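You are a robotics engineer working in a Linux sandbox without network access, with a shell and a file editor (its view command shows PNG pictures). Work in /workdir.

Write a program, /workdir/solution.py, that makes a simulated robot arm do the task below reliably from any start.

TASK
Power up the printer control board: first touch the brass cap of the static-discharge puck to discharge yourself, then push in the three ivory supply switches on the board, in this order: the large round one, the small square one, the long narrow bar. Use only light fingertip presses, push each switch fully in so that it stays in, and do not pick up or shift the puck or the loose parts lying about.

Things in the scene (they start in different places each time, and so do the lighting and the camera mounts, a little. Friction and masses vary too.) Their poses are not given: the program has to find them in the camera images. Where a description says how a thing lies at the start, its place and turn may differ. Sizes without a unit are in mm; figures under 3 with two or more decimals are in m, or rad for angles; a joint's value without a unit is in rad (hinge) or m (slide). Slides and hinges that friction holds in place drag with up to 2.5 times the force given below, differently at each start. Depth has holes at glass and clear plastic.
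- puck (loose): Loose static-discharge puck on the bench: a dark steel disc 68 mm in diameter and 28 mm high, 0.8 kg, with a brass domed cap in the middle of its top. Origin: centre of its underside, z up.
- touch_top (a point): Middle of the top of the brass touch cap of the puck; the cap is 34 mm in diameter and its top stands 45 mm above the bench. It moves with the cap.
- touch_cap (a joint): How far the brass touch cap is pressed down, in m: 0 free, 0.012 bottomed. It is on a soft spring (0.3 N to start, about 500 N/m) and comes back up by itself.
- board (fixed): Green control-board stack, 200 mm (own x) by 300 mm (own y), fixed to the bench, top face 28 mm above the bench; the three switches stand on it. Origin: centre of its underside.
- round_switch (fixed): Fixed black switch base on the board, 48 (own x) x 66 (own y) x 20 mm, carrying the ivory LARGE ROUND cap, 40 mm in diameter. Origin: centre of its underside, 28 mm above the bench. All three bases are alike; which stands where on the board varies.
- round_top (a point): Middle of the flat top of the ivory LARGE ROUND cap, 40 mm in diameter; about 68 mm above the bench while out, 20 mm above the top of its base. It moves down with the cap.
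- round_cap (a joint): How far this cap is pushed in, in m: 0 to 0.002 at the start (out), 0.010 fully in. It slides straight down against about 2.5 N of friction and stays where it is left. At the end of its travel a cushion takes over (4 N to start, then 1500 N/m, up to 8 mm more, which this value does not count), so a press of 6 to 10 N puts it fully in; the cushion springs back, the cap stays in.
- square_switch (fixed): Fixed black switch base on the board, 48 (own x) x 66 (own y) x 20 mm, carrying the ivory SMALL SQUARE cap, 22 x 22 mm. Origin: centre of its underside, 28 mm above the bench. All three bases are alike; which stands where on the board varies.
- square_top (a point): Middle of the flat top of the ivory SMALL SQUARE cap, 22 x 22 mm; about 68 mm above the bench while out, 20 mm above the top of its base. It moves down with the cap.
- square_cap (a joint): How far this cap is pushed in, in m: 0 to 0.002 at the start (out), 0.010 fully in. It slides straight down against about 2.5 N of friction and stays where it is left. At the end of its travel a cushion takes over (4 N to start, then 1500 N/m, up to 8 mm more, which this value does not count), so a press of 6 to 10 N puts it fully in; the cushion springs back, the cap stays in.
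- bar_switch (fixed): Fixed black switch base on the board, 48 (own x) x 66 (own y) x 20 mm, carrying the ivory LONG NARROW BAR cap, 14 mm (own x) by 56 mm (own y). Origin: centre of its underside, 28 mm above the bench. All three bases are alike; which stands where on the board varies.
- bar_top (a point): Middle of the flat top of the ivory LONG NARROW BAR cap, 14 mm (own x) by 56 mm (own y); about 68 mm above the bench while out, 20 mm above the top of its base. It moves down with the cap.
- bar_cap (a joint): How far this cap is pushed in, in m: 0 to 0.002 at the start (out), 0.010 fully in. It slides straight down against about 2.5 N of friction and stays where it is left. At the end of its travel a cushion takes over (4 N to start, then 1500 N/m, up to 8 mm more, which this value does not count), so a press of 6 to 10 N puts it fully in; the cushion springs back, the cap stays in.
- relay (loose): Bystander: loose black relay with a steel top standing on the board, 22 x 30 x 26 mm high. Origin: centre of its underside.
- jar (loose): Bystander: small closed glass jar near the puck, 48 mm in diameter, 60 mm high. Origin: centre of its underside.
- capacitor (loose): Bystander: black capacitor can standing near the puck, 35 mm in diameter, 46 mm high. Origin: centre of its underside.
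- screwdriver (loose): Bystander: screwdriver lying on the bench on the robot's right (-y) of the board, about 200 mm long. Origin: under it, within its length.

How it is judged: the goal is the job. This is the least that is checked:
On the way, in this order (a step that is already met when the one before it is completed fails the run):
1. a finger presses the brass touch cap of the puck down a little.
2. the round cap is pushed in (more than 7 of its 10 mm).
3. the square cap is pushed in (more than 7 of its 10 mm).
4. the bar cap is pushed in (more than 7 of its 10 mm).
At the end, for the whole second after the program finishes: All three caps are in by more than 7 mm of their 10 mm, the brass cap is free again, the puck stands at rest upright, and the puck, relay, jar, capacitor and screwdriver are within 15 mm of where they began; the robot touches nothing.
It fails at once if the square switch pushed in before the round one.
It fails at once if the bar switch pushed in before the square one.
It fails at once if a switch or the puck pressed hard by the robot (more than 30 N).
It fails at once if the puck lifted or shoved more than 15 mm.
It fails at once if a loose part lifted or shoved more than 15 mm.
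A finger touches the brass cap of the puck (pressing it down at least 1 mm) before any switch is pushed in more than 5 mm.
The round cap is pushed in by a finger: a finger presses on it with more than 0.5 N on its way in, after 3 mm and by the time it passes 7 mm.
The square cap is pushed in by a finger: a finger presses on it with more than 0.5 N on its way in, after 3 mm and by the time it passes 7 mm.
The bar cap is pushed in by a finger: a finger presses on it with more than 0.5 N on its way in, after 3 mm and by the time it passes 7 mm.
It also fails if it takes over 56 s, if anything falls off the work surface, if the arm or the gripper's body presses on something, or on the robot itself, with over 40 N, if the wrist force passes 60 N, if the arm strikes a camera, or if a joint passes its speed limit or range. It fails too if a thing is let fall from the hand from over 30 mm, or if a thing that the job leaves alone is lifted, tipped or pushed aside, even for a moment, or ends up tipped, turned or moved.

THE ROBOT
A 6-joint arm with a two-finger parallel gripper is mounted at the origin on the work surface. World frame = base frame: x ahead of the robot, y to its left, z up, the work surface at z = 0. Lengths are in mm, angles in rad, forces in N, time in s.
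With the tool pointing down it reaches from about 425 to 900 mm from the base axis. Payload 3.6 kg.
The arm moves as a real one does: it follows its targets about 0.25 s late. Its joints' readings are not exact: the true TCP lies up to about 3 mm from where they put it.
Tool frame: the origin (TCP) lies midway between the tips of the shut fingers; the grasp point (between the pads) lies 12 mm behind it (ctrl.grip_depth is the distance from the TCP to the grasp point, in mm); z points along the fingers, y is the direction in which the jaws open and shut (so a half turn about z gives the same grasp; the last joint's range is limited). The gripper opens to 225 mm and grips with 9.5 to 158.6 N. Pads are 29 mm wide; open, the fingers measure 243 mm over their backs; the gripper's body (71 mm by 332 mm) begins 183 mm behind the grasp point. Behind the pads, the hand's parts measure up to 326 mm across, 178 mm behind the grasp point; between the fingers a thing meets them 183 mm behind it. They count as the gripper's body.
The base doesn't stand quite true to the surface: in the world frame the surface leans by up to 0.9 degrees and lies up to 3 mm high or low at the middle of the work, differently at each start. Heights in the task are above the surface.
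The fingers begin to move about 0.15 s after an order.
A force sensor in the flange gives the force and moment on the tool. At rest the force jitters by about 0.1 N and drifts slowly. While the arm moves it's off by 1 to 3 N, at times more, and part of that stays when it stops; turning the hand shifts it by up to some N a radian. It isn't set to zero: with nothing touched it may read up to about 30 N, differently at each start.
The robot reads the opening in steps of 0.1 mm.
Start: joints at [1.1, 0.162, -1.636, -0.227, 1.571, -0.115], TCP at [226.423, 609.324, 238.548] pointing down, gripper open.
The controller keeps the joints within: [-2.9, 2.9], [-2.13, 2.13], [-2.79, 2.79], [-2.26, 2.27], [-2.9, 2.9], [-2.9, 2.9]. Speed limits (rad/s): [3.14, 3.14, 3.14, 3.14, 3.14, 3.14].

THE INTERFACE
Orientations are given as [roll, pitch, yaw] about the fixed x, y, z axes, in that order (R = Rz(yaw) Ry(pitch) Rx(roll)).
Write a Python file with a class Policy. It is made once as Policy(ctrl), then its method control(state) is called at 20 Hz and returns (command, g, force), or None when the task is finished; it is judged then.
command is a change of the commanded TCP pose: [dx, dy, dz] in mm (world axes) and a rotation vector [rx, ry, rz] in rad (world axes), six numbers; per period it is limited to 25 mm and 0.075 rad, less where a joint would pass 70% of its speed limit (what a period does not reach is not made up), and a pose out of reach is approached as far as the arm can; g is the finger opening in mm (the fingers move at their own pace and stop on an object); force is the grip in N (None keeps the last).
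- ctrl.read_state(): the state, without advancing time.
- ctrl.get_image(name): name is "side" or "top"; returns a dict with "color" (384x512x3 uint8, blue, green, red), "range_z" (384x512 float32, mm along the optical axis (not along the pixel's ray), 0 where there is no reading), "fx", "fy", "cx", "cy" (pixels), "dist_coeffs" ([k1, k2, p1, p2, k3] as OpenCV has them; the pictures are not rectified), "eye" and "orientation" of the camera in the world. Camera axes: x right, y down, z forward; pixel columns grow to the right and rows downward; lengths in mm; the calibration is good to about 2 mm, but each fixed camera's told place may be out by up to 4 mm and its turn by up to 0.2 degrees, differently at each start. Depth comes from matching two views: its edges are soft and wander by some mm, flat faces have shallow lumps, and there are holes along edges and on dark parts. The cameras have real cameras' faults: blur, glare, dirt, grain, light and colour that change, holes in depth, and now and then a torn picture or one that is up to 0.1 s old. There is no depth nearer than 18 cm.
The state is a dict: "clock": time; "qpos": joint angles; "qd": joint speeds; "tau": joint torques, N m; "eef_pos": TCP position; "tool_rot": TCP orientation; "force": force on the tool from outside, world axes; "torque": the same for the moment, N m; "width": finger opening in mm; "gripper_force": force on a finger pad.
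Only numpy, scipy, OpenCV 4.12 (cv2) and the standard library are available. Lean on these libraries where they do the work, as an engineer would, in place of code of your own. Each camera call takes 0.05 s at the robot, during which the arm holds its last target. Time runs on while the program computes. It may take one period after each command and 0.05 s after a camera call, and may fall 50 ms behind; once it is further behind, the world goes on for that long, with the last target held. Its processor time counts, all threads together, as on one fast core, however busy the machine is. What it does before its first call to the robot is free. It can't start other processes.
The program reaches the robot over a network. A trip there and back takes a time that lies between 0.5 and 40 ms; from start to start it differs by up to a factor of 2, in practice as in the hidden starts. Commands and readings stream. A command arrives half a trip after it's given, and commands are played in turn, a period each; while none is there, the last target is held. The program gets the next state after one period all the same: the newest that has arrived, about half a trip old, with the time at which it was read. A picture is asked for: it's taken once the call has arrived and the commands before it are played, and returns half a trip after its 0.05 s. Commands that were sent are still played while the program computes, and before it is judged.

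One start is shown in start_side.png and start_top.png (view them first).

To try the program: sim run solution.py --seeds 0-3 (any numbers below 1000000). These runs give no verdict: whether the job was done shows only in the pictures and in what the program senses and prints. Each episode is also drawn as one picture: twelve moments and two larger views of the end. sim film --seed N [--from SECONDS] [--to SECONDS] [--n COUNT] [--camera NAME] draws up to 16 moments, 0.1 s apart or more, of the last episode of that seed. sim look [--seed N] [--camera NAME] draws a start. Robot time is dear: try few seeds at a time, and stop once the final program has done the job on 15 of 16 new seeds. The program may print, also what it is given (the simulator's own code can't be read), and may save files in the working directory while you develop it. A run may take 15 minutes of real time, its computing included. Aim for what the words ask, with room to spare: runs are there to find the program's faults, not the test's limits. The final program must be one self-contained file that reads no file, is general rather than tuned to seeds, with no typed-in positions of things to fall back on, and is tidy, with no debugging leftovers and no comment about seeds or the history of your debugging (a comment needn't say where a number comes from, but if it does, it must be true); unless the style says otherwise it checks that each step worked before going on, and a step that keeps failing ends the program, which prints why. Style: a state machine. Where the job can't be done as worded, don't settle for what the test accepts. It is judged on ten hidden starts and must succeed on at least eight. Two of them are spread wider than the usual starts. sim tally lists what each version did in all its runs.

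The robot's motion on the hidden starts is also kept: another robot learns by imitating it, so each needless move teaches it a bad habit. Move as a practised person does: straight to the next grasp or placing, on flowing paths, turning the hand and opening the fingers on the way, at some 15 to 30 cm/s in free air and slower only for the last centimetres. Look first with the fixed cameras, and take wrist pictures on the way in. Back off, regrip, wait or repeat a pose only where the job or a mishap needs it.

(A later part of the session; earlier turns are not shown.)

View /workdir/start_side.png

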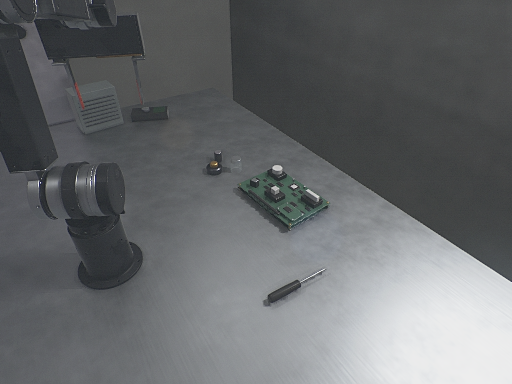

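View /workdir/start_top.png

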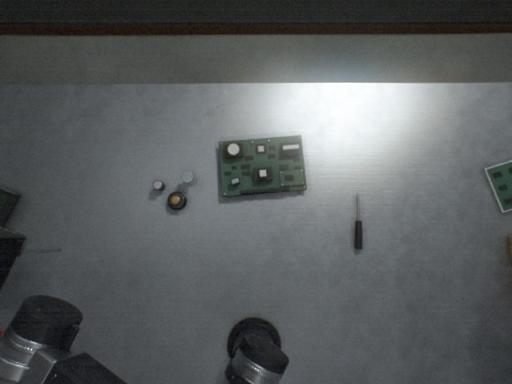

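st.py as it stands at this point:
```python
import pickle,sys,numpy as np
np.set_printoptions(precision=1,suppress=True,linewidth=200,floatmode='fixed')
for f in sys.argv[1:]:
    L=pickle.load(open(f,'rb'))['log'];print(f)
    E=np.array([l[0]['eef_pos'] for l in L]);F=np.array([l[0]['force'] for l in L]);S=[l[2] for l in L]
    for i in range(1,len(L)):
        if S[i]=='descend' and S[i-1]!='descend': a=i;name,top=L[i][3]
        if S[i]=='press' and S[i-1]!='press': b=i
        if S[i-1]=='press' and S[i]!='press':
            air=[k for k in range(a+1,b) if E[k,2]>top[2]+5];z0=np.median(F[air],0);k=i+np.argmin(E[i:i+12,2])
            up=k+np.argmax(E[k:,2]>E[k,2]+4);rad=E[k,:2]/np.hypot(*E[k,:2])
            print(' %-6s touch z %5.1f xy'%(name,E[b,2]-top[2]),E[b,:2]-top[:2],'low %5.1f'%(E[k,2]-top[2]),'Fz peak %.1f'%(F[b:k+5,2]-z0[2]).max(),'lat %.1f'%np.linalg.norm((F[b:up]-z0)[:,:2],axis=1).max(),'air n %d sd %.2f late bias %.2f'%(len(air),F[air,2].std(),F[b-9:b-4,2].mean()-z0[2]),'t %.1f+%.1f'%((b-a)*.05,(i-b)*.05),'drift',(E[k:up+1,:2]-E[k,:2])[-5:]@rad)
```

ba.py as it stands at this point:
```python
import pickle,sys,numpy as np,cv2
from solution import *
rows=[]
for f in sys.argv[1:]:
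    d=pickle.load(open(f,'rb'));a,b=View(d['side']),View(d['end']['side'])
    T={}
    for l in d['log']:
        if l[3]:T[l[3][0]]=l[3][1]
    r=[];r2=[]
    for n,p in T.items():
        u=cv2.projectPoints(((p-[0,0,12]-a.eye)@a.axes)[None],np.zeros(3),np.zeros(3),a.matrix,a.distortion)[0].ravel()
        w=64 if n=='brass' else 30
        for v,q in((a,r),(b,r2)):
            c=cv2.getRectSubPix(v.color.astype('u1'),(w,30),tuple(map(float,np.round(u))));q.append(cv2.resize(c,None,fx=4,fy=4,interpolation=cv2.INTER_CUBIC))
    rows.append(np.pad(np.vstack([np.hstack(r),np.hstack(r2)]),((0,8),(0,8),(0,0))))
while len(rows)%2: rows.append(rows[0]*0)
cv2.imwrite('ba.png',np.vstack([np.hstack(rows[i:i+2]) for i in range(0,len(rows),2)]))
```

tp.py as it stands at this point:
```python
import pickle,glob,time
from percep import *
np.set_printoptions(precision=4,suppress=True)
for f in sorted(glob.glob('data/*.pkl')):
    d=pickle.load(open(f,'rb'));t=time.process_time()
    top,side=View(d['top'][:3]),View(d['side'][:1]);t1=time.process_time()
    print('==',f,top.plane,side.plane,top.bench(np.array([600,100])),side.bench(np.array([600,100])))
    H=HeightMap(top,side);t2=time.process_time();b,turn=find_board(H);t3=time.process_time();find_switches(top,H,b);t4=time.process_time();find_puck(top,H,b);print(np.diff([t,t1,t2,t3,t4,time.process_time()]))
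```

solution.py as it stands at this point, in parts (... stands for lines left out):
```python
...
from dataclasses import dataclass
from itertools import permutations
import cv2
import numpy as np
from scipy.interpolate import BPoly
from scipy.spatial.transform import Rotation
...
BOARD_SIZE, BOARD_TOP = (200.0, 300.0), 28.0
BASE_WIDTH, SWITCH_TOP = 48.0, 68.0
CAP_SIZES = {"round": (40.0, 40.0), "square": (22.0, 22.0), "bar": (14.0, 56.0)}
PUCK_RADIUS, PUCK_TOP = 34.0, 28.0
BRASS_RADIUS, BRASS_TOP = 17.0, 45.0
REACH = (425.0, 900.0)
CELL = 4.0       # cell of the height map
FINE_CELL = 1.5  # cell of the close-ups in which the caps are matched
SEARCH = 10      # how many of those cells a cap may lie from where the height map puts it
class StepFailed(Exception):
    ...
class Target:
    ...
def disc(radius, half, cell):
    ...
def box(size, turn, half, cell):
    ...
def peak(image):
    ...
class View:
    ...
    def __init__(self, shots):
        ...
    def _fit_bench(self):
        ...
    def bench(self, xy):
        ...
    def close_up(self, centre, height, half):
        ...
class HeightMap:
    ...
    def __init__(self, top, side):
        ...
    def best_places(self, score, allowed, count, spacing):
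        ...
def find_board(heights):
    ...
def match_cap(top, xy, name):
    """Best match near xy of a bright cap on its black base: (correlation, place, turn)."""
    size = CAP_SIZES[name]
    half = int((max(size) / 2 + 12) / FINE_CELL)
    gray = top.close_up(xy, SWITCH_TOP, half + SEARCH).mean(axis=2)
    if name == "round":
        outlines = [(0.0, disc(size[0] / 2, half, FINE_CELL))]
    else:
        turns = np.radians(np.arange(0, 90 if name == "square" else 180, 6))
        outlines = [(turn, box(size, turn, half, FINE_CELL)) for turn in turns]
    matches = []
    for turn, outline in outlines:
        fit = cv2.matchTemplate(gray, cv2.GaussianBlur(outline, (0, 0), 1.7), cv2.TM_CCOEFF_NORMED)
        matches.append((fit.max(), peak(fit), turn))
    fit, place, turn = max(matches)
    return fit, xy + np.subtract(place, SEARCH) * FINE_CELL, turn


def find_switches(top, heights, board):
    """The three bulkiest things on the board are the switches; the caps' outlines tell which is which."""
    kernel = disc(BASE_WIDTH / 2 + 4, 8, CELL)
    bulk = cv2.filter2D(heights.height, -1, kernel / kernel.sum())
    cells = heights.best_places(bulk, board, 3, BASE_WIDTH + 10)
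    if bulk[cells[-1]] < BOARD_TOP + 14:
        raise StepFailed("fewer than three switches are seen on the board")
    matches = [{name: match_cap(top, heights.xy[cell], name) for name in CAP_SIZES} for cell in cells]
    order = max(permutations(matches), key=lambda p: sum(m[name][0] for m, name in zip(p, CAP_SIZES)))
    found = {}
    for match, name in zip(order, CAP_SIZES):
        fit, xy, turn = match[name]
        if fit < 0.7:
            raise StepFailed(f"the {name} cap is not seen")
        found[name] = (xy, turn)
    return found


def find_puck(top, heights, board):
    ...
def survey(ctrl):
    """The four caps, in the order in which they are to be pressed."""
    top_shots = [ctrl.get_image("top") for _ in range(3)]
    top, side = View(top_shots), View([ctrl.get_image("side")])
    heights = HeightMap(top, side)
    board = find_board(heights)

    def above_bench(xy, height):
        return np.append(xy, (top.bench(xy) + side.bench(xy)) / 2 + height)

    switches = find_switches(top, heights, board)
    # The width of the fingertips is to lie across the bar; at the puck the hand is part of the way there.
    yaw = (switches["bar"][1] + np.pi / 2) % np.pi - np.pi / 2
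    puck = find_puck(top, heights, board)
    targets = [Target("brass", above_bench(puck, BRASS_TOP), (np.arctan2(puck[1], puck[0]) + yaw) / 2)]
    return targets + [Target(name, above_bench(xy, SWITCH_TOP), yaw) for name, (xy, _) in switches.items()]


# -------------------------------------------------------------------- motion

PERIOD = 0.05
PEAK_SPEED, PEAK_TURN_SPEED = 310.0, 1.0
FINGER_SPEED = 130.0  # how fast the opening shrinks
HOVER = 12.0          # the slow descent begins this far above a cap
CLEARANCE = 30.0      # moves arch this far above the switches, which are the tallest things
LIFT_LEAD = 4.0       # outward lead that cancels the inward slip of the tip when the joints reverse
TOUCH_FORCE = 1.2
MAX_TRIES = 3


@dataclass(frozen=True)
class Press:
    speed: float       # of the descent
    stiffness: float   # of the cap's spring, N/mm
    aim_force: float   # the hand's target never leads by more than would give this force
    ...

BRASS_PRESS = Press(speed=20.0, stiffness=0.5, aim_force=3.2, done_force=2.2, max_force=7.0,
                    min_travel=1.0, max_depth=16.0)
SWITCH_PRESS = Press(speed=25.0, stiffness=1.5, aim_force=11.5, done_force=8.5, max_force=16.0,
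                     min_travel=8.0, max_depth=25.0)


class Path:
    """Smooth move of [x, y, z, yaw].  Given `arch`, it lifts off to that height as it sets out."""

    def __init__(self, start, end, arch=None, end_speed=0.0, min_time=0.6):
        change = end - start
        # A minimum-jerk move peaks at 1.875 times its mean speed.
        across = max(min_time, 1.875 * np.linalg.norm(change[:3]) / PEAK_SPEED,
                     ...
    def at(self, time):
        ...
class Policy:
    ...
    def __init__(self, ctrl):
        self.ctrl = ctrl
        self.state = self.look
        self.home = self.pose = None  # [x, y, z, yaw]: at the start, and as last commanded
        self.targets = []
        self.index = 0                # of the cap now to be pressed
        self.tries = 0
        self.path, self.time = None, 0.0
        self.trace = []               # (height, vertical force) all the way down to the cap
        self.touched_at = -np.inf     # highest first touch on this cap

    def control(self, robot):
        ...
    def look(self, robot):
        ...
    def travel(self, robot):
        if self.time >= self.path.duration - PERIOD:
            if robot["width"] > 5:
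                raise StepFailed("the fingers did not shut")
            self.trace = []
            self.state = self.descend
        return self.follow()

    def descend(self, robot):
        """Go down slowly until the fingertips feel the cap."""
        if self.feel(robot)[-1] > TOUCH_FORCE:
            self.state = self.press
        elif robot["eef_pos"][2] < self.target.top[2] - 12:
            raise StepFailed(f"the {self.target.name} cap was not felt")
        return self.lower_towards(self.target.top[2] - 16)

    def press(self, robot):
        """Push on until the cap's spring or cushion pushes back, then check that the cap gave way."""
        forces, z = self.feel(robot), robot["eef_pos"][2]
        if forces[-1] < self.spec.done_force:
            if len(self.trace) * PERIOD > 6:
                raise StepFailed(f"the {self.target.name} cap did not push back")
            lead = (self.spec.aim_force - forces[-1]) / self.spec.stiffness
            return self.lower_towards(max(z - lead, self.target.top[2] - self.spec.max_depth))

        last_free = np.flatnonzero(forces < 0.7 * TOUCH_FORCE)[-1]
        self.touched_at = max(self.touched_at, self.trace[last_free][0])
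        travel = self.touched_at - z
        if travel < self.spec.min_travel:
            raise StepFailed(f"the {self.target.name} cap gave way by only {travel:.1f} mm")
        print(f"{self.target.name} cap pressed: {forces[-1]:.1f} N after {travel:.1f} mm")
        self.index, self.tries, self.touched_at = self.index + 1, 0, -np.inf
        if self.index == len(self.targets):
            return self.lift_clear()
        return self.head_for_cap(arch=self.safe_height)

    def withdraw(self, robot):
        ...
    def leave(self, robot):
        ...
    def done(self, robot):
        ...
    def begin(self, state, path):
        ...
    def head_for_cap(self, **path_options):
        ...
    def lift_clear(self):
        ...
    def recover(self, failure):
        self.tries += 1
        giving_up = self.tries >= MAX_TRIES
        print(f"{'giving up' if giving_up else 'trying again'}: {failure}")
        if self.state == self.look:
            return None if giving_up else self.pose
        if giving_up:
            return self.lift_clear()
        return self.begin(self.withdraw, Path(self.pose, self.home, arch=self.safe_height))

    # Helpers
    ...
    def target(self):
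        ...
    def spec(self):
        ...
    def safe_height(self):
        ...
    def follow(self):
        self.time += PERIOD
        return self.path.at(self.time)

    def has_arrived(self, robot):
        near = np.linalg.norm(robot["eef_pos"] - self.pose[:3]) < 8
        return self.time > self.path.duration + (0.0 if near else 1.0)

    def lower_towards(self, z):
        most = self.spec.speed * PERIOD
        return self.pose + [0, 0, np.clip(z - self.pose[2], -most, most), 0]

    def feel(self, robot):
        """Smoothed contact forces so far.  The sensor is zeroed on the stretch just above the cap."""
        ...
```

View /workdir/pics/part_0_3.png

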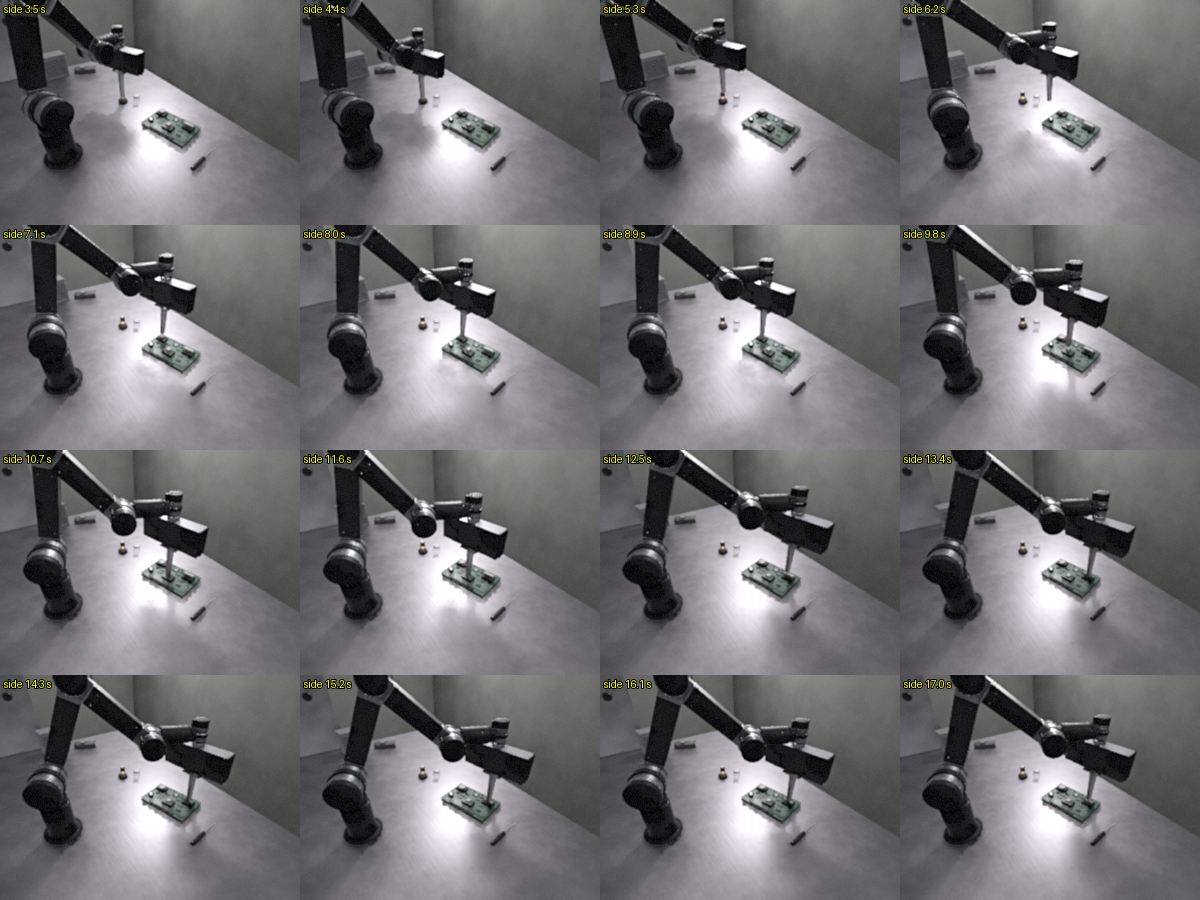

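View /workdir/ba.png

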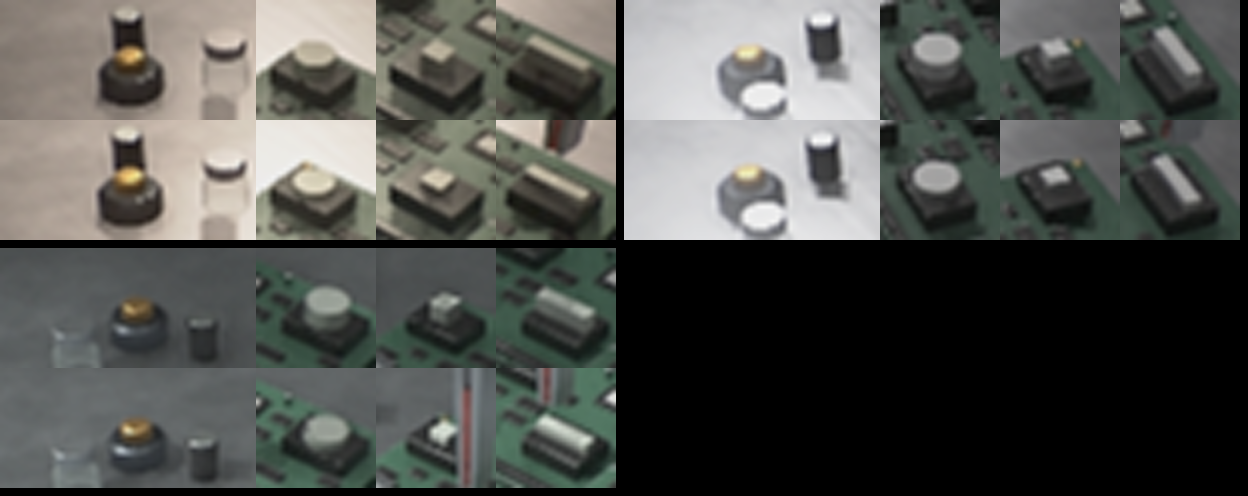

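```bash
cd /workdir; python3 - <<'E'
s=open('solution.py').read()
def rep(a,b):
    global s
    assert s.count(a)==1,a
    s=s.replace(a,b)
def between(a,b,new):
    global s
    i=s.index(a);j=s.index(b,i);s=s[:i]+new+s[j:]
rep('''TOUCH_FORCE = 1.2
''','''CREEP_SPEED = 6.0     # least speed of a press, so that joint friction cannot stall it
TOUCH_FORCE = 1.2
''')
between('    aim_force: float','class Path','''    aim_force: float   # the hand slows as the force nears this
    done_force: float  # the press ends at this force ...
    min_travel: float  # ... once the cap has given way by this much
    max_force: float   # more than this means that something hard was met
    max_depth: float   # the hand goes no further below the cap's top


BRASS_PRESS = Press(speed=17.0, stiffness=0.5, aim_force=3.2, done_force=2.4, min_travel=1.5,
                    max_force=7.0, max_depth=18.0)
SWITCH_PRESS = Press(speed=25.0, stiffness=1.5, aim_force=11.0, done_force=8.2, min_travel=10.0,
                     max_force=16.0, max_depth=26.0)


''')
rep('''        self.touched_at = -np.inf     # highest first touch on this cap
''','''        self.touch_height = -np.inf   # last height at which the fingertips felt nothing
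        self.earlier_touch = -np.inf  # the same in failed tries, which may have left the cap partly in
''')
between('    def descend','        if self.index == len','''    def descend(self, robot):
        """Go down slowly until the fingertips feel the cap."""
        if self.feel(robot) > TOUCH_FORCE:
            self.state = self.press
        elif robot["eef_pos"][2] < self.target.top[2] - SEARCH_DEPTH:
            raise StepFailed(f"the {self.target.name} cap was not felt")
        return self.lower(self.spec.speed, SEARCH_DEPTH + 4)

    def press(self, robot):
        """Push on until the cap has given way and its spring or cushion pushes back."""
        force, z, spec = self.feel(robot), robot["eef_pos"][2], self.spec
        travel = max(self.touch_height, self.earlier_touch) - z
        if force < spec.done_force or travel < spec.min_travel:
            if len(self.trace) * PERIOD > 6:
                raise StepFailed(f"the {self.target.name} cap gave only {force:.1f} N after {travel:.1f} mm")
            # The arm lags its target, so the target runs ahead only as far as the force aimed at allows.
            aim = z - (spec.aim_force - force) / spec.stiffness
            return self.lower(np.clip((self.pose[2] - aim) / PERIOD, CREEP_SPEED, spec.speed), spec.max_depth)

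        print(f"{self.target.name} cap pressed: {force:.1f} N after {travel:.1f} mm")
        self.index, self.tries, self.earlier_touch = self.index + 1, 0, -np.inf
''')
rep('''CLEARANCE = 30.0 ''','''SEARCH_DEPTH = 14.0   # and gives up this far below where the cap should be
CLEARANCE = 30.0 ''')
rep('''        if giving_up:
            return self.lift_clear()
''','''        if giving_up:
            return self.lift_clear()
        if self.state == self.press:
            self.earlier_touch = max(self.earlier_touch, self.touch_height)
''')
s=s[:s.index('    def lower_towards')]+'''    def lower(self, speed, max_depth):
        pose = self.pose.copy()
        pose[2] = max(pose[2] - speed * PERIOD, self.target.top[2] - max_depth)
        return pose

    def feel(self, robot):
        """Smoothed contact force.  The sensor is zeroed on the stretch just above the cap."""
        self.trace.append((robot["eef_pos"][2], robot["force"][2]))
        heights, readings = np.transpose(self.trace)
        in_air = max(1, np.count_nonzero(heights > self.target.top[2] + 5))
        forces = readings[-3:] - np.median(readings[:in_air])
        if forces[-1] > self.spec.max_force:
            raise StepFailed(f"something hard was met at the {self.target.name} cap")
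        if forces.mean() < TOUCH_FORCE:
            self.touch_height = heights[-1]
        return forces.mean()
'''
open('solution.py','w').write(s)
E
mkdir -p old; mv data/r*.pkl old; cat solution.py tail.txt > dev.py; sim run dev.py --seeds 10-15 | grep -v drawn; python3 st.py data/r*.pkl;  python3 ba.py data/r*.pkl
```

View /workdir/ba.png

```text
seed 10: ran (17.77 s, 0.25 s of it while the program computed)
  peaks (forces smoothed over 0.04 s; joint_speed as a share of its limit): {'wrist_N': 13.94, 'joint_speed': 0.19}
  printed:
    brass cap pressed: 2.5 N after 2.6 mm
    round cap pressed: 8.6 N after 14.1 mm
    square cap pressed: 8.5 N after 12.2 mm
    bar cap pressed: 8.3 N after 11.5 mm
    data/r389563.pkl
seed 11: ran (17.29 s, 0.23 s of it while the program computed)
  peaks (forces smoothed over 0.04 s; joint_speed as a share of its limit): {'wrist_N': 11.63, 'joint_speed': 0.26}
  printed:
    brass cap pressed: 2.6 N after 3.3 mm
    round cap pressed: 8.3 N after 11.2 mm
    square cap pressed: 8.7 N after 13.4 mm
    bar cap pressed: 8.4 N after 13.3 mm
    data/r341233.pkl
seed 12: ran (18.04 s, 0.23 s of it while the program computed)
  peaks (forces smoothed over 0.04 s; joint_speed as a share of its limit): {'wrist_N': 13.2, 'joint_speed': 0.15}
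  printed:
    brass cap pressed: 3.0 N after 4.1 mm
    round cap pressed: 8.6 N after 12.6 mm
    square cap pressed: 8.6 N after 13.2 mm
    bar cap pressed: 8.7 N after 12.8 mm
    data/r349019.pkl
seed 13: ran (17.31 s, 0.24 s of it while the program computed)
  peaks (forces smoothed over 0.04 s; joint_speed as a share of its limit): {'wrist_N': 12.57, 'joint_speed': 0.19}
  printed:
    brass cap pressed: 2.5 N after 3.4 mm
    round cap pressed: 8.4 N after 13.6 mm
    square cap pressed: 8.3 N after 12.3 mm
    bar cap pressed: 8.9 N after 13.3 mm
    data/r385350.pkl
seed 14: ran (18.25 s, 0.56 s of it while the program computed)
  peaks (forces smoothed over 0.04 s; joint_speed as a share of its limit): {'wrist_N': 11.75, 'joint_speed': 0.18}
  printed:
    trying again: the bar cap is not seen
    trying again: the bar cap is not seen
    brass cap pressed: 2.7 N after 2.5 mm
    round cap pressed: 8.2 N after 12.5 mm
    square cap pressed: 8.6 N after 11.8 mm
    bar cap pressed: 8.7 N after 13.9 mm
    data/r363366.pkl
seed 15: ran (16.75 s, 0.23 s of it while the program computed)
  peaks (forces smoothed over 0.04 s; joint_speed as a share of its limit): {'wrist_N': 11.91, 'joint_speed': 0.17}
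  printed:
    brass cap pressed: 2.7 N after 4.7 mm
    round cap pressed: 8.6 N after 13.8 mm
    square cap pressed: 8.7 N after 12.1 mm
    bar cap pressed: 8.5 N after 11.9 mm
    data/r343379.pkl
6 run
data/r341233.pkl
 brass  touch z  -5.5 xy [0.2 0.3] low -10.0 Fz peak 5.9 lat 2.9 air n 14 sd 0.47 late bias 0.37 t 1.4+0.2 drift [ 0.0 -1.0 -1.3]
 round  touch z  -4.7 xy [0.6 0.2] low -16.2 Fz peak 10.4 lat 6.2 air n 12 sd 0.57 late bias 0.16 t 1.0+0.7 drift [ 0.0 -0.1 -0.3 -0.3]
 square touch z  -2.5 xy [0.3 0.2] low -16.1 Fz peak 10.7 lat 5.1 air n 12 sd 0.63 late bias 0.20 t 0.9+0.8 drift [ 0.0  0.0 -0.1 -0.3 -0.4]
 bar    touch z  -2.4 xy [0.4 0.2] low -15.8 Fz peak 11.1 lat 5.6 air n 12 sd 0.67 late bias 0.04 t 0.9+0.8 drift [ 0.0  0.0 -0.2 -0.3 -0.5]
data/r343379.pkl
 brass  touch z  -2.0 xy [0.2 0.3] low  -7.4 Fz peak 5.5 lat 2.9 air n 14 sd 0.26 late bias -0.37 t 1.2+0.2 drift [ 0.0 -0.9 -1.4 -1.2]
 round  touch z   0.4 xy [0.9 0.3] low -13.5 Fz peak 11.5 lat 8.0 air n 12 sd 0.32 late bias 0.12 t 0.8+0.8 drift [ 0.0  0.0 -0.2 -0.2 -0.5]
 square touch z  -1.6 xy [ 1.4 -0.1] low -13.6 Fz peak 11.1 lat 10.2 air n 13 sd 0.83 late bias 0.67 t 0.9+0.7 drift [ 0.0  0.0 -0.1 -0.3 -0.6]
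 bar    touch z  -1.8 xy [1.1 0.3] low -13.8 Fz peak 10.8 lat 7.8 air n 13 sd 0.58 late bias 0.08 t 0.9+0.7 drift [ 0.0 -0.0 -0.2 -0.4 -1.5]
data/r349019.pkl
 brass  touch z  -7.1 xy [0.3 0.3] low -12.1 Fz peak 4.5 lat 3.2 air n 15 sd 0.49 late bias -0.12 t 1.5+0.2 drift [ 0.0 -0.5 -1.4 -1.4]
 round  touch z  -5.1 xy [0.3 0.2] low -17.7 Fz peak 10.9 lat 5.8 air n 11 sd 0.38 late bias -0.07 t 1.0+0.7 drift [ 0.0  0.0 -0.2 -0.3 -0.4]
 square touch z  -5.1 xy [0.3 0.2] low -18.3 Fz peak 11.7 lat 6.6 air n 11 sd 0.51 late bias 0.30 t 1.0+0.7 drift [ 0.0  0.0 -0.2 -0.3 -0.5]
 bar    touch z  -4.8 xy [0.5 0.2] low -17.6 Fz peak 11.5 lat 6.2 air n 13 sd 0.66 late bias 0.13 t 1.0+0.9 drift [ 0.0  0.0 -0.3 -0.3 -0.6]
data/r363366.pkl
 brass  touch z  -2.0 xy [0.2 0.3] low  -6.1 Fz peak 4.1 lat 1.9 air n 14 sd 0.42 late bias -0.18 t 1.2+0.1 drift [ 0.0 -0.7 -1.5 -1.4]
 round  touch z   0.1 xy [0.5 0.1] low -12.6 Fz peak 11.2 lat 6.0 air n 12 sd 0.48 late bias -0.09 t 0.8+0.7 drift [ 0.0  0.0 -0.2 -0.2 -0.4]
 square touch z  -0.4 xy [ 1.4 -0.0] low -12.4 Fz peak 11.0 lat 8.3 air n 13 sd 0.35 late bias -0.22 t 0.9+0.6 drift [ 0.0 -0.2 -0.3 -0.6]
 bar    touch z   0.9 xy [ 1.3 -0.2] low -12.9 Fz peak 10.4 lat 6.4 air n 13 sd 0.78 late bias 0.24 t 0.8+0.8 drift [ 0.0 -0.0 -0.2 -0.4 -1.3]
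data/r385350.pkl
 brass  touch z  -3.7 xy [0.2 0.3] low  -8.4 Fz peak 4.3 lat 2.5 air n 14 sd 0.40 late bias -0.37 t 1.2+0.2 drift [ 0.0 -0.6 -1.2 -1.1]
 round  touch z  -1.0 xy [0.6 0.1] low -14.8 Fz peak 11.0 lat 6.0 air n 12 sd 0.58 late bias -0.08 t 0.9+1.0 drift [ 0.0  0.0 -0.1 -0.2 -0.2]
 square touch z  -2.2 xy [0.4 0.2] low -14.6 Fz peak 11.6 lat 6.0 air n 13 sd 0.68 late bias 0.95 t 0.9+0.7 drift [ 0.0  0.0 -0.2 -0.2 -0.2]
 bar    touch z  -1.9 xy [1.2 0.2] low -15.3 Fz peak 11.6 lat 9.2 air n 13 sd 0.55 late bias 0.40 t 0.9+0.7 drift [ 0.0  0.0 -0.1 -0.2 -0.5]
data/r389563.pkl
 brass  touch z  -9.7 xy [0.2 0.3] low -13.7 Fz peak 6.6 lat 3.1 air n 14 sd 0.70 late bias -0.01 t 1.6+0.1 drift [ 0.0 -0.8 -1.3 -1.2]
 round  touch z  -4.0 xy [0.2 0.3] low -18.2 Fz peak 11.3 lat 8.0 air n 11 sd 0.32 late bias 0.10 t 1.0+0.8 drift [ 0.0  0.0 -0.3 -0.2 -0.3]
 square touch z  -5.7 xy [1.1 0.2] low -17.8 Fz peak 10.7 lat 5.6 air n 14 sd 1.05 late bias 0.27 t 1.1+0.9 drift [ 0.0 -0.2 -0.2 -0.5]
 bar    touch z  -6.4 xy [0.2 0.3] low -18.0 Fz peak 11.6 lat 7.6 air n 12 sd 0.57 late bias 0.01 t 1.1+0.6 drift [ 0.0 -0.3 -0.3 -0.4]
```

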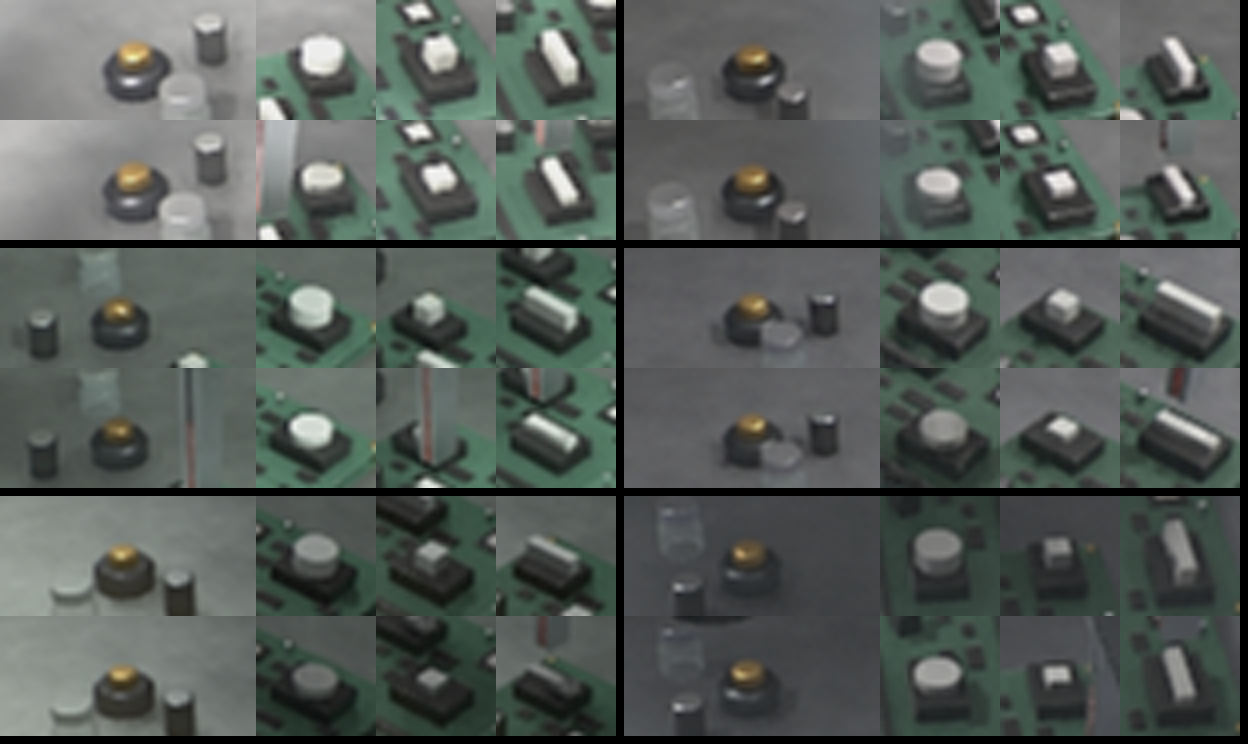

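```bash
cd /workdir; cat > pv.py <<'E'
import pickle,sys,glob,numpy as np,cv2
import solution as S
from solution import *
np.set_printoptions(precision=2,suppress=True)
rows=[]
for f in sys.argv[1:]:
    d=pickle.load(open(f,'rb'));top,side=View(d['top'][:3]),View(d['side'][:1])
    H=HeightMap(top,side);b=find_board(H);k=disc(28,8,CELL);bulk=cv2.filter2D(H.height,-1,k/k.sum())
    cells=H.best_places(bulk,b,4,58);p=find_puck(top,H,b)
    print(f,np.array([bulk[c] for c in cells]),[np.array([match_cap(top,H.xy[c],n)[0] for n in CAP_SIZES]) for c in cells[:3]],'planes',top.plane*[1e3,1e3,0],side.plane*[1e3,1e3,0],'%.1f %.1f'%(top.bench(p),side.bench(p)))
    t=[top.close_up(H.xy[c],68,40) for c in cells[:3]]+[top.close_up(p,43,40),side.close_up(p,43,40)]
    t=[cv2.drawMarker(cv2.resize(np.clip(x,0,255).astype('u1'),None,fx=2,fy=2),(81,81),(0,0,255),0,8) for x in t]
    rows.append(np.hstack(t))
while len(rows)%2: rows.append(rows[0]*0)
cv2.imwrite('pv.png',np.vstack([np.hstack(rows[i:i+2]) for i in range(0,len(rows),2)]))
E
python3 pv.py data/r*.pkl old/r*
python3 - <<'E'
import pickle,cv2,numpy as np
d=pickle.load(open('/workdir/data/r363366.pkl','rb'))
t=[s['color'][110:230,170:370] for s in d['top']]
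cv2.imwrite('/workdir/z.png',cv2.resize(np.vstack([np.hstack(t[i:i+3]) for i in(0,3,6)]),None,fx=2.5,fy=2.5))
E
```

View /workdir/pv.png

View /workdir/z.png

```text
data/r341233.pkl [53.87 51.28 50.19 38.47] [array([0.55, 0.69, 0.91], dtype=float32), array([0.97, 0.56, 0.59], dtype=float32), array([0.73, 0.95, 0.57], dtype=float32)] planes [ 2.75 -5.77 -0.  ] [ 5.24 -3.56 -0.  ] -7.6 0.5
data/r343379.pkl [54.85 52.94 50.19 38.66] [array([0.95, 0.6 , 0.57], dtype=float32), array([0.45, 0.66, 0.83], dtype=float32), array([0.58, 0.96, 0.42], dtype=float32)] planes [ 0.74 12.88 -0.  ] [ 0.79 11.33 -0.  ] -0.4 -1.6
data/r349019.pkl [54.49 51.65 51.36 37.44] [array([0.96, 0.58, 0.58], dtype=float32), array([0.67, 0.97, 0.56], dtype=float32), array([0.47, 0.69, 0.93], dtype=float32)] planes [11.29 -4.98 -0.  ] [ 8.74 -7.69 -0.  ] 2.0 2.6
data/r363366.pkl [54.24 51.96 51.53 37.5 ] [array([0.96, 0.6 , 0.56], dtype=float32), array([0.41, 0.64, 0.68], dtype=float32), array([0.65, 0.98, 0.51], dtype=float32)] planes [ 6.72 -6.76 -0.  ] [ 7.76 -6.31 -0.  ] -4.1 -6.7
data/r385350.pkl [55.08 52.66 51.09 37.23] [array([0.96, 0.58, 0.57], dtype=float32), array([0.48, 0.67, 0.93], dtype=float32), array([0.64, 0.98, 0.57], dtype=float32)] planes [-7.02  3.91  0.  ] [-12.17   4.22   0.  ] 3.2 -0.9
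data/r389563.pkl [55.27 50.07 49.58 36.63] [array([0.98, 0.59, 0.59], dtype=float32), array([0.45, 0.7 , 0.92], dtype=float32), array([0.67, 0.98, 0.57], dtype=float32)] planes [-11.49   7.96   0.  ] [-12.78   9.09   0.  ] 9.2 6.0
old/r346113.pkl [55.46 52.08 50.14 37.26] [array([0.96, 0.6 , 0.56], dtype=float32), array([0.46, 0.68, 0.9 ], dtype=float32), array([0.65, 0.97, 0.55], dtype=float32)] planes [14.54  2.18 -0.  ] [15.46  0.86 -0.  ] 0.7 -5.5
old/r347826.pkl [55.8  52.02 49.46 37.  ] [array([0.97, 0.58, 0.58], dtype=float32), array([0.5 , 0.69, 0.93], dtype=float32), array([0.7 , 0.97, 0.58], dtype=float32)] planes [ 5.27 10.57  0.  ] [ 5.68 11.54 -0.  ] 5.3 1.4
old/r356560.pkl [56.05 52.17 50.51 37.34] [array([0.96, 0.58, 0.57], dtype=float32), array([0.46, 0.68, 0.92], dtype=float32), array([0.61, 0.98, 0.52], dtype=float32)] planes [-13.97   2.96   0.  ] [-15.14  -1.08   0.  ] -4.3 -3.4
```

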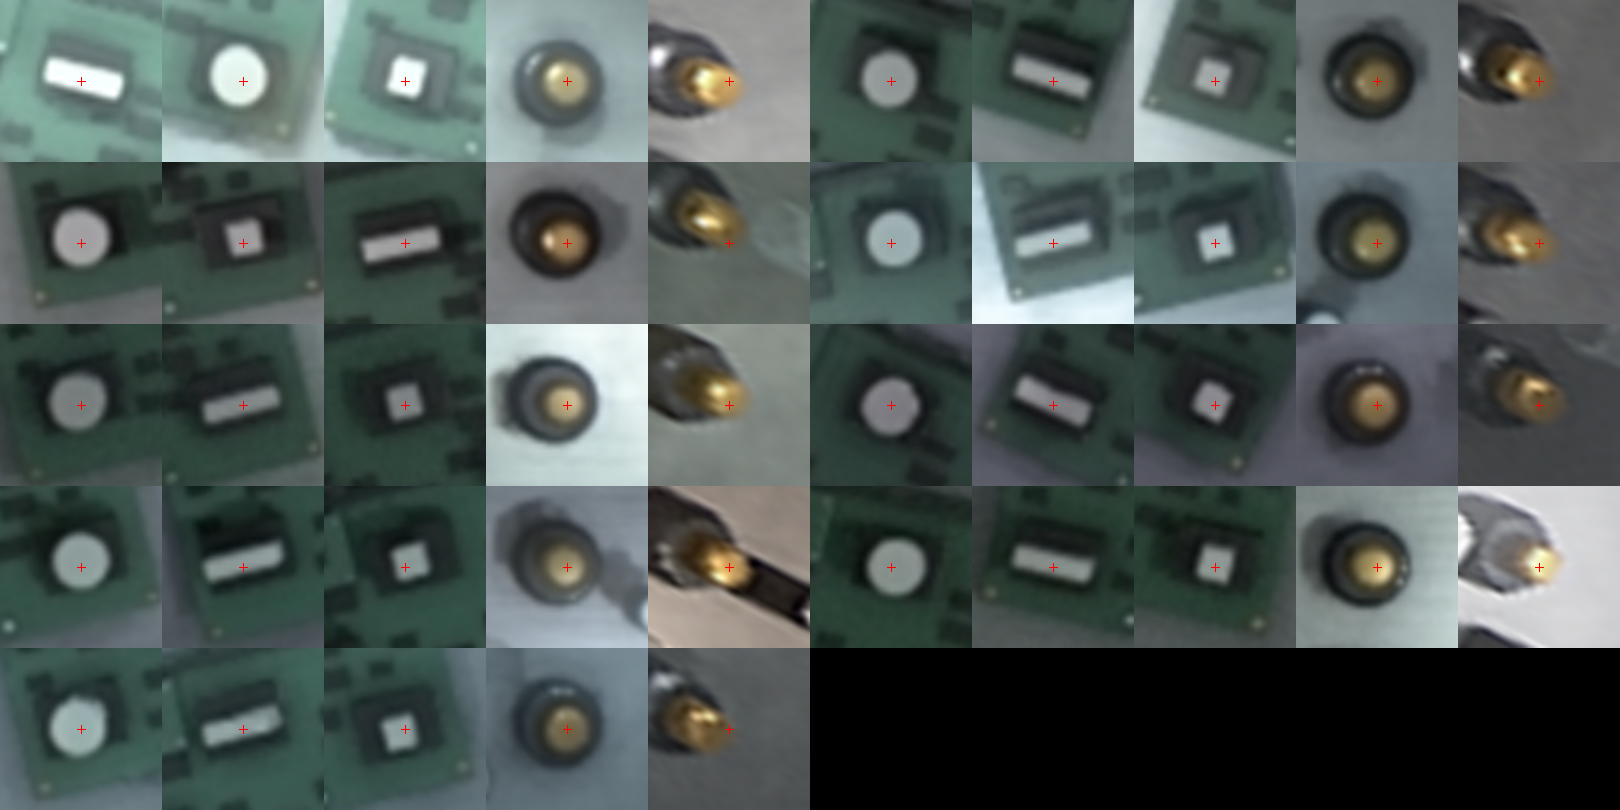

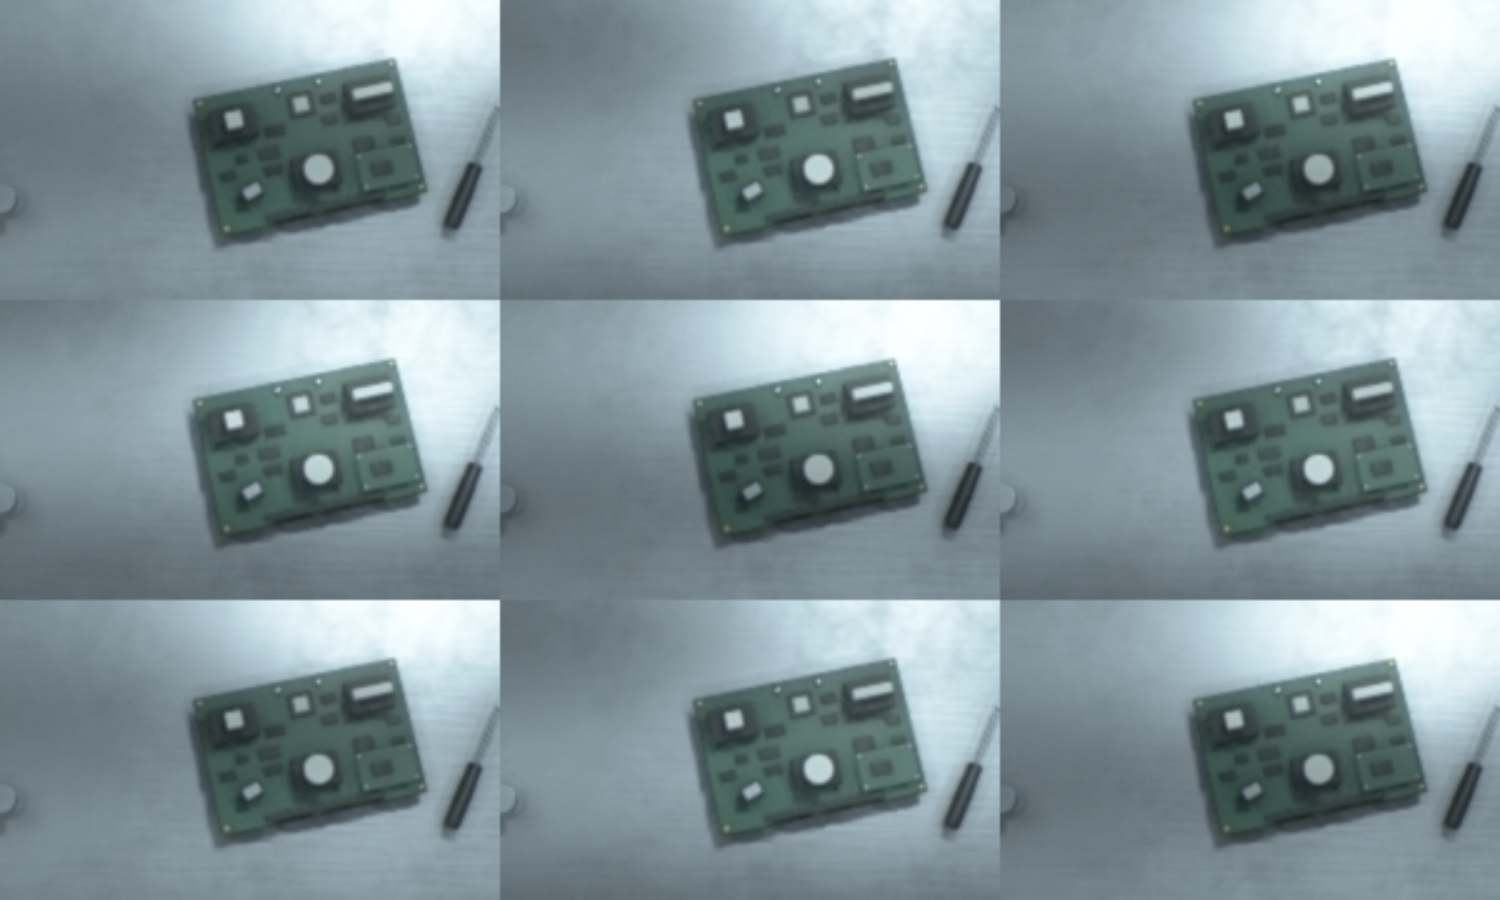

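```bash
cd /workdir; python3 - <<'E'
s=open('solution.py').read()
def rep(a,b):
    global s
    assert s.count(a)==1,a
    s=s.replace(a,b)
def between(a,b,new):
    global s
    i=s.index(a);j=s.index(b,i);s=s[:i]+new+s[j:]
between('    half = int((max(size) / 2 + 12)','    fit, place, turn = max(matches)','''    half = int((max(size) / 2 + 12) / FINE_CELL)
    gray = top.close_up(xy, SWITCH_TOP, half + SEARCH).mean(axis=2)

    def outline(turn, margin):
        if name == "round":
            return disc(size[0] / 2 + margin, half, FINE_CELL)
        return box(np.add(size, 2 * margin), turn, half, FINE_CELL)

    matches = []
    for turn in np.radians(np.arange(0, {"round": 1, "square": 90, "bar": 180}[name], 10)):
        # Only a narrow border counts: further out may lie the bench, which can outshine the cap.
        template, border = cv2.GaussianBlur(outline(turn, 0), (0, 0), 1.7), np.round(outline(turn, 9))
        fit = np.nan_to_num(cv2.matchTemplate(gray, template, cv2.TM_CCOEFF_NORMED, mask=border), posinf=0)
        matches.append((fit.max(), peak(fit), turn))
''')
rep('SEARCH_DEPTH = 14.0','SEARCH_DEPTH = 16.0')
rep('max_depth=18.0','max_depth=23.0');rep('max_depth=26.0','max_depth=30.0')
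rep('''        if fit < 0.7:''','''        if fit < 0.65:''')
open('solution.py','w').write(s)
E
python3 pv.py data/*.pkl old/r* | sed 's/, dtype=float32//g;s/array//g;s/planes.*//'
cat > stress.py <<'E'
# offline: degrade saved frames with haze blobs, depth holes, gain, and compare with clean result
import pickle,glob,time,numpy as np,cv2,copy
from solution import *
rng=np.random.default_rng(0);bad=0;n=0;errs=[];ts=[]
class C:
    def __init__(s,d): s.i={k:iter(d[k]) for k in('top','side')}
    def get_image(s,k): return next(s.i[k])
Y,X=np.mgrid[:384,:512]
for f in sorted(glob.glob('data/*.pkl')+glob.glob('old/*.pkl')):
    d=pickle.load(open(f,'rb'));t=time.process_time();T=survey(C(d));ts.append(time.process_time()-t);a=View(d['top'][:1])
    for k in range(8):
        e={c:copy.deepcopy(d[c][:3]) for c in('top','side')}
        p=T[k%4].top;u=cv2.projectPoints(((p-a.eye)@a.axes)[None],np.zeros(3),np.zeros(3),a.matrix,a.distortion)[0].ravel()
        c=u+rng.normal(0,8,2);w=0.85*np.exp(-((X-c[0])**2+(Y-c[1])**2)/2/18**2)[...,None];col=rng.uniform(40,255);g=rng.uniform(.6,1.6)
        c=u+rng.normal(0,4,2);hole=np.hypot(X-c[0],Y-c[1])<rng.uniform(4,13)
        for s in e['top']:
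            s['color']=np.clip(g*(s['color']*(1-w)+col*w)+rng.normal(0,3,s['color'].shape),0,255).astype('u1');s['range_z'][hole]=0
        n+=1
        try:
            U=survey(C(e));er=max(np.linalg.norm(x.top-y.top) for x,y in zip(T,U));errs.append(er)
            if er>5: print(f,k,'err',er)
        except StepFailed as x: print(f,k,x,round(col),round(g,1));bad+=1
print(n,bad,np.percentile(errs,[50,95,100]),np.mean(ts))
E
OMP_NUM_THREADS=1 python3 stress.py
```

```text
data/00.pkl [55.42 52.02 50.14 37.27] [([0.98, 0.55, 0.46]), ([0.45, 0.7 , 0.94]), ([0.68, 0.97, 0.5 ])] 
data/01.pkl [56.31 53.32 49.19 36.62] [([0.95, 0.63, 0.49]), ([0.54, 0.73, 0.95]), ([0.72, 0.97, 0.52])] 
data/02.pkl [55.81 52.02 49.45 36.88] [([0.98, 0.54, 0.47]), ([0.47, 0.7 , 0.96]), ([0.71, 0.97, 0.51])] 
data/03.pkl [56.1  52.21 50.53 37.34] [([0.97, 0.54, 0.49]), ([0.45, 0.71, 0.95]), ([0.65, 0.98, 0.5 ])] 
data/04.pkl [57.31 53.04 51.23 36.8 ] [([0.98, 0.54, 0.46]), ([0.46, 0.72, 0.94]), ([0.71, 0.97, 0.49])] 
data/05.pkl [54.53 51.99 49.18 36.06] [([0.98, 0.54, 0.45]), ([0.48, 0.69, 0.96]), ([0.69, 0.97, 0.48])] 
data/06.pkl [56.44 53.33 49.2  36.61] [([0.95, 0.63, 0.49]), ([0.54, 0.73, 0.95]), ([0.72, 0.97, 0.52])] 
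data/r341233.pkl [53.87 51.28 50.19 38.47] [([0.54, 0.73, 0.91]), ([0.96, 0.55, 0.47]), ([0.74, 0.94, 0.5 ])] 
data/r343379.pkl [54.85 52.94 50.19 38.66] [([0.98, 0.56, 0.47]), ([0.45, 0.68, 0.98]), ([0.62, 0.98, 0.51])] 
data/r349019.pkl [54.49 51.65 51.36 37.44] [([0.97, 0.54, 0.48]), ([0.69, 0.98, 0.5 ]), ([0.47, 0.71, 0.98])] 
data/r363366.pkl [54.24 51.96 51.53 37.5 ] [([0.98, 0.54, 0.45]), ([0.41, 0.66, 0.94]), ([0.66, 0.98, 0.48])] 
data/r385350.pkl [55.08 52.66 51.09 37.23] [([0.97, 0.55, 0.5 ]), ([0.46, 0.68, 0.96]), ([0.67, 0.98, 0.5 ])] 
data/r389563.pkl [55.27 50.07 49.58 36.63] [([0.98, 0.55, 0.47]), ([0.47, 0.75, 0.95]), ([0.68, 0.98, 0.51])] 
old/r346113.pkl [55.46 52.08 50.14 37.26] [([0.98, 0.55, 0.46]), ([0.45, 0.7 , 0.94]), ([0.68, 0.97, 0.5 ])] 
old/r347826.pkl [55.8  52.02 49.46 37.  ] [([0.98, 0.54, 0.47]), ([0.47, 0.7 , 0.96]), ([0.71, 0.97, 0.51])] 
old/r356560.pkl [56.05 52.17 50.51 37.34] [([0.97, 0.54, 0.49]), ([0.45, 0.71, 0.95]), ([0.65, 0.98, 0.5 ])] 
data/00.pkl 0 err 5.000256788723226
data/00.pkl 3 err 7.158914771586785
data/01.pkl 1 the round cap is not seen 227 1.1
data/01.pkl 7 the bar cap is not seen 248 1.3
data/02.pkl 1 err 5.408644975498889
data/03.pkl 3 err 9.01414130689708
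data/05.pkl 3 the bar cap is not seen 235 1.6
data/r343379.pkl 2 the square cap is not seen 228 1.6
data/r343379.pkl 4 the puck is not seen 92 0.8
data/r349019.pkl 6 the square cap is not seen 217 1.5
data/r363366.pkl 3 the bar cap is not seen 229 1.3
data/r385350.pkl 7 err 9.124266507691132
data/r389563.pkl 3 the bar cap is not seen 252 1.0
data/r389563.pkl 7 the bar cap is not seen 237 1.3
old/r356560.pkl 4 err 7.07172144897995
128 9 [1.58134781 4.76940157 9.12426651] 0.34980999825000014
```

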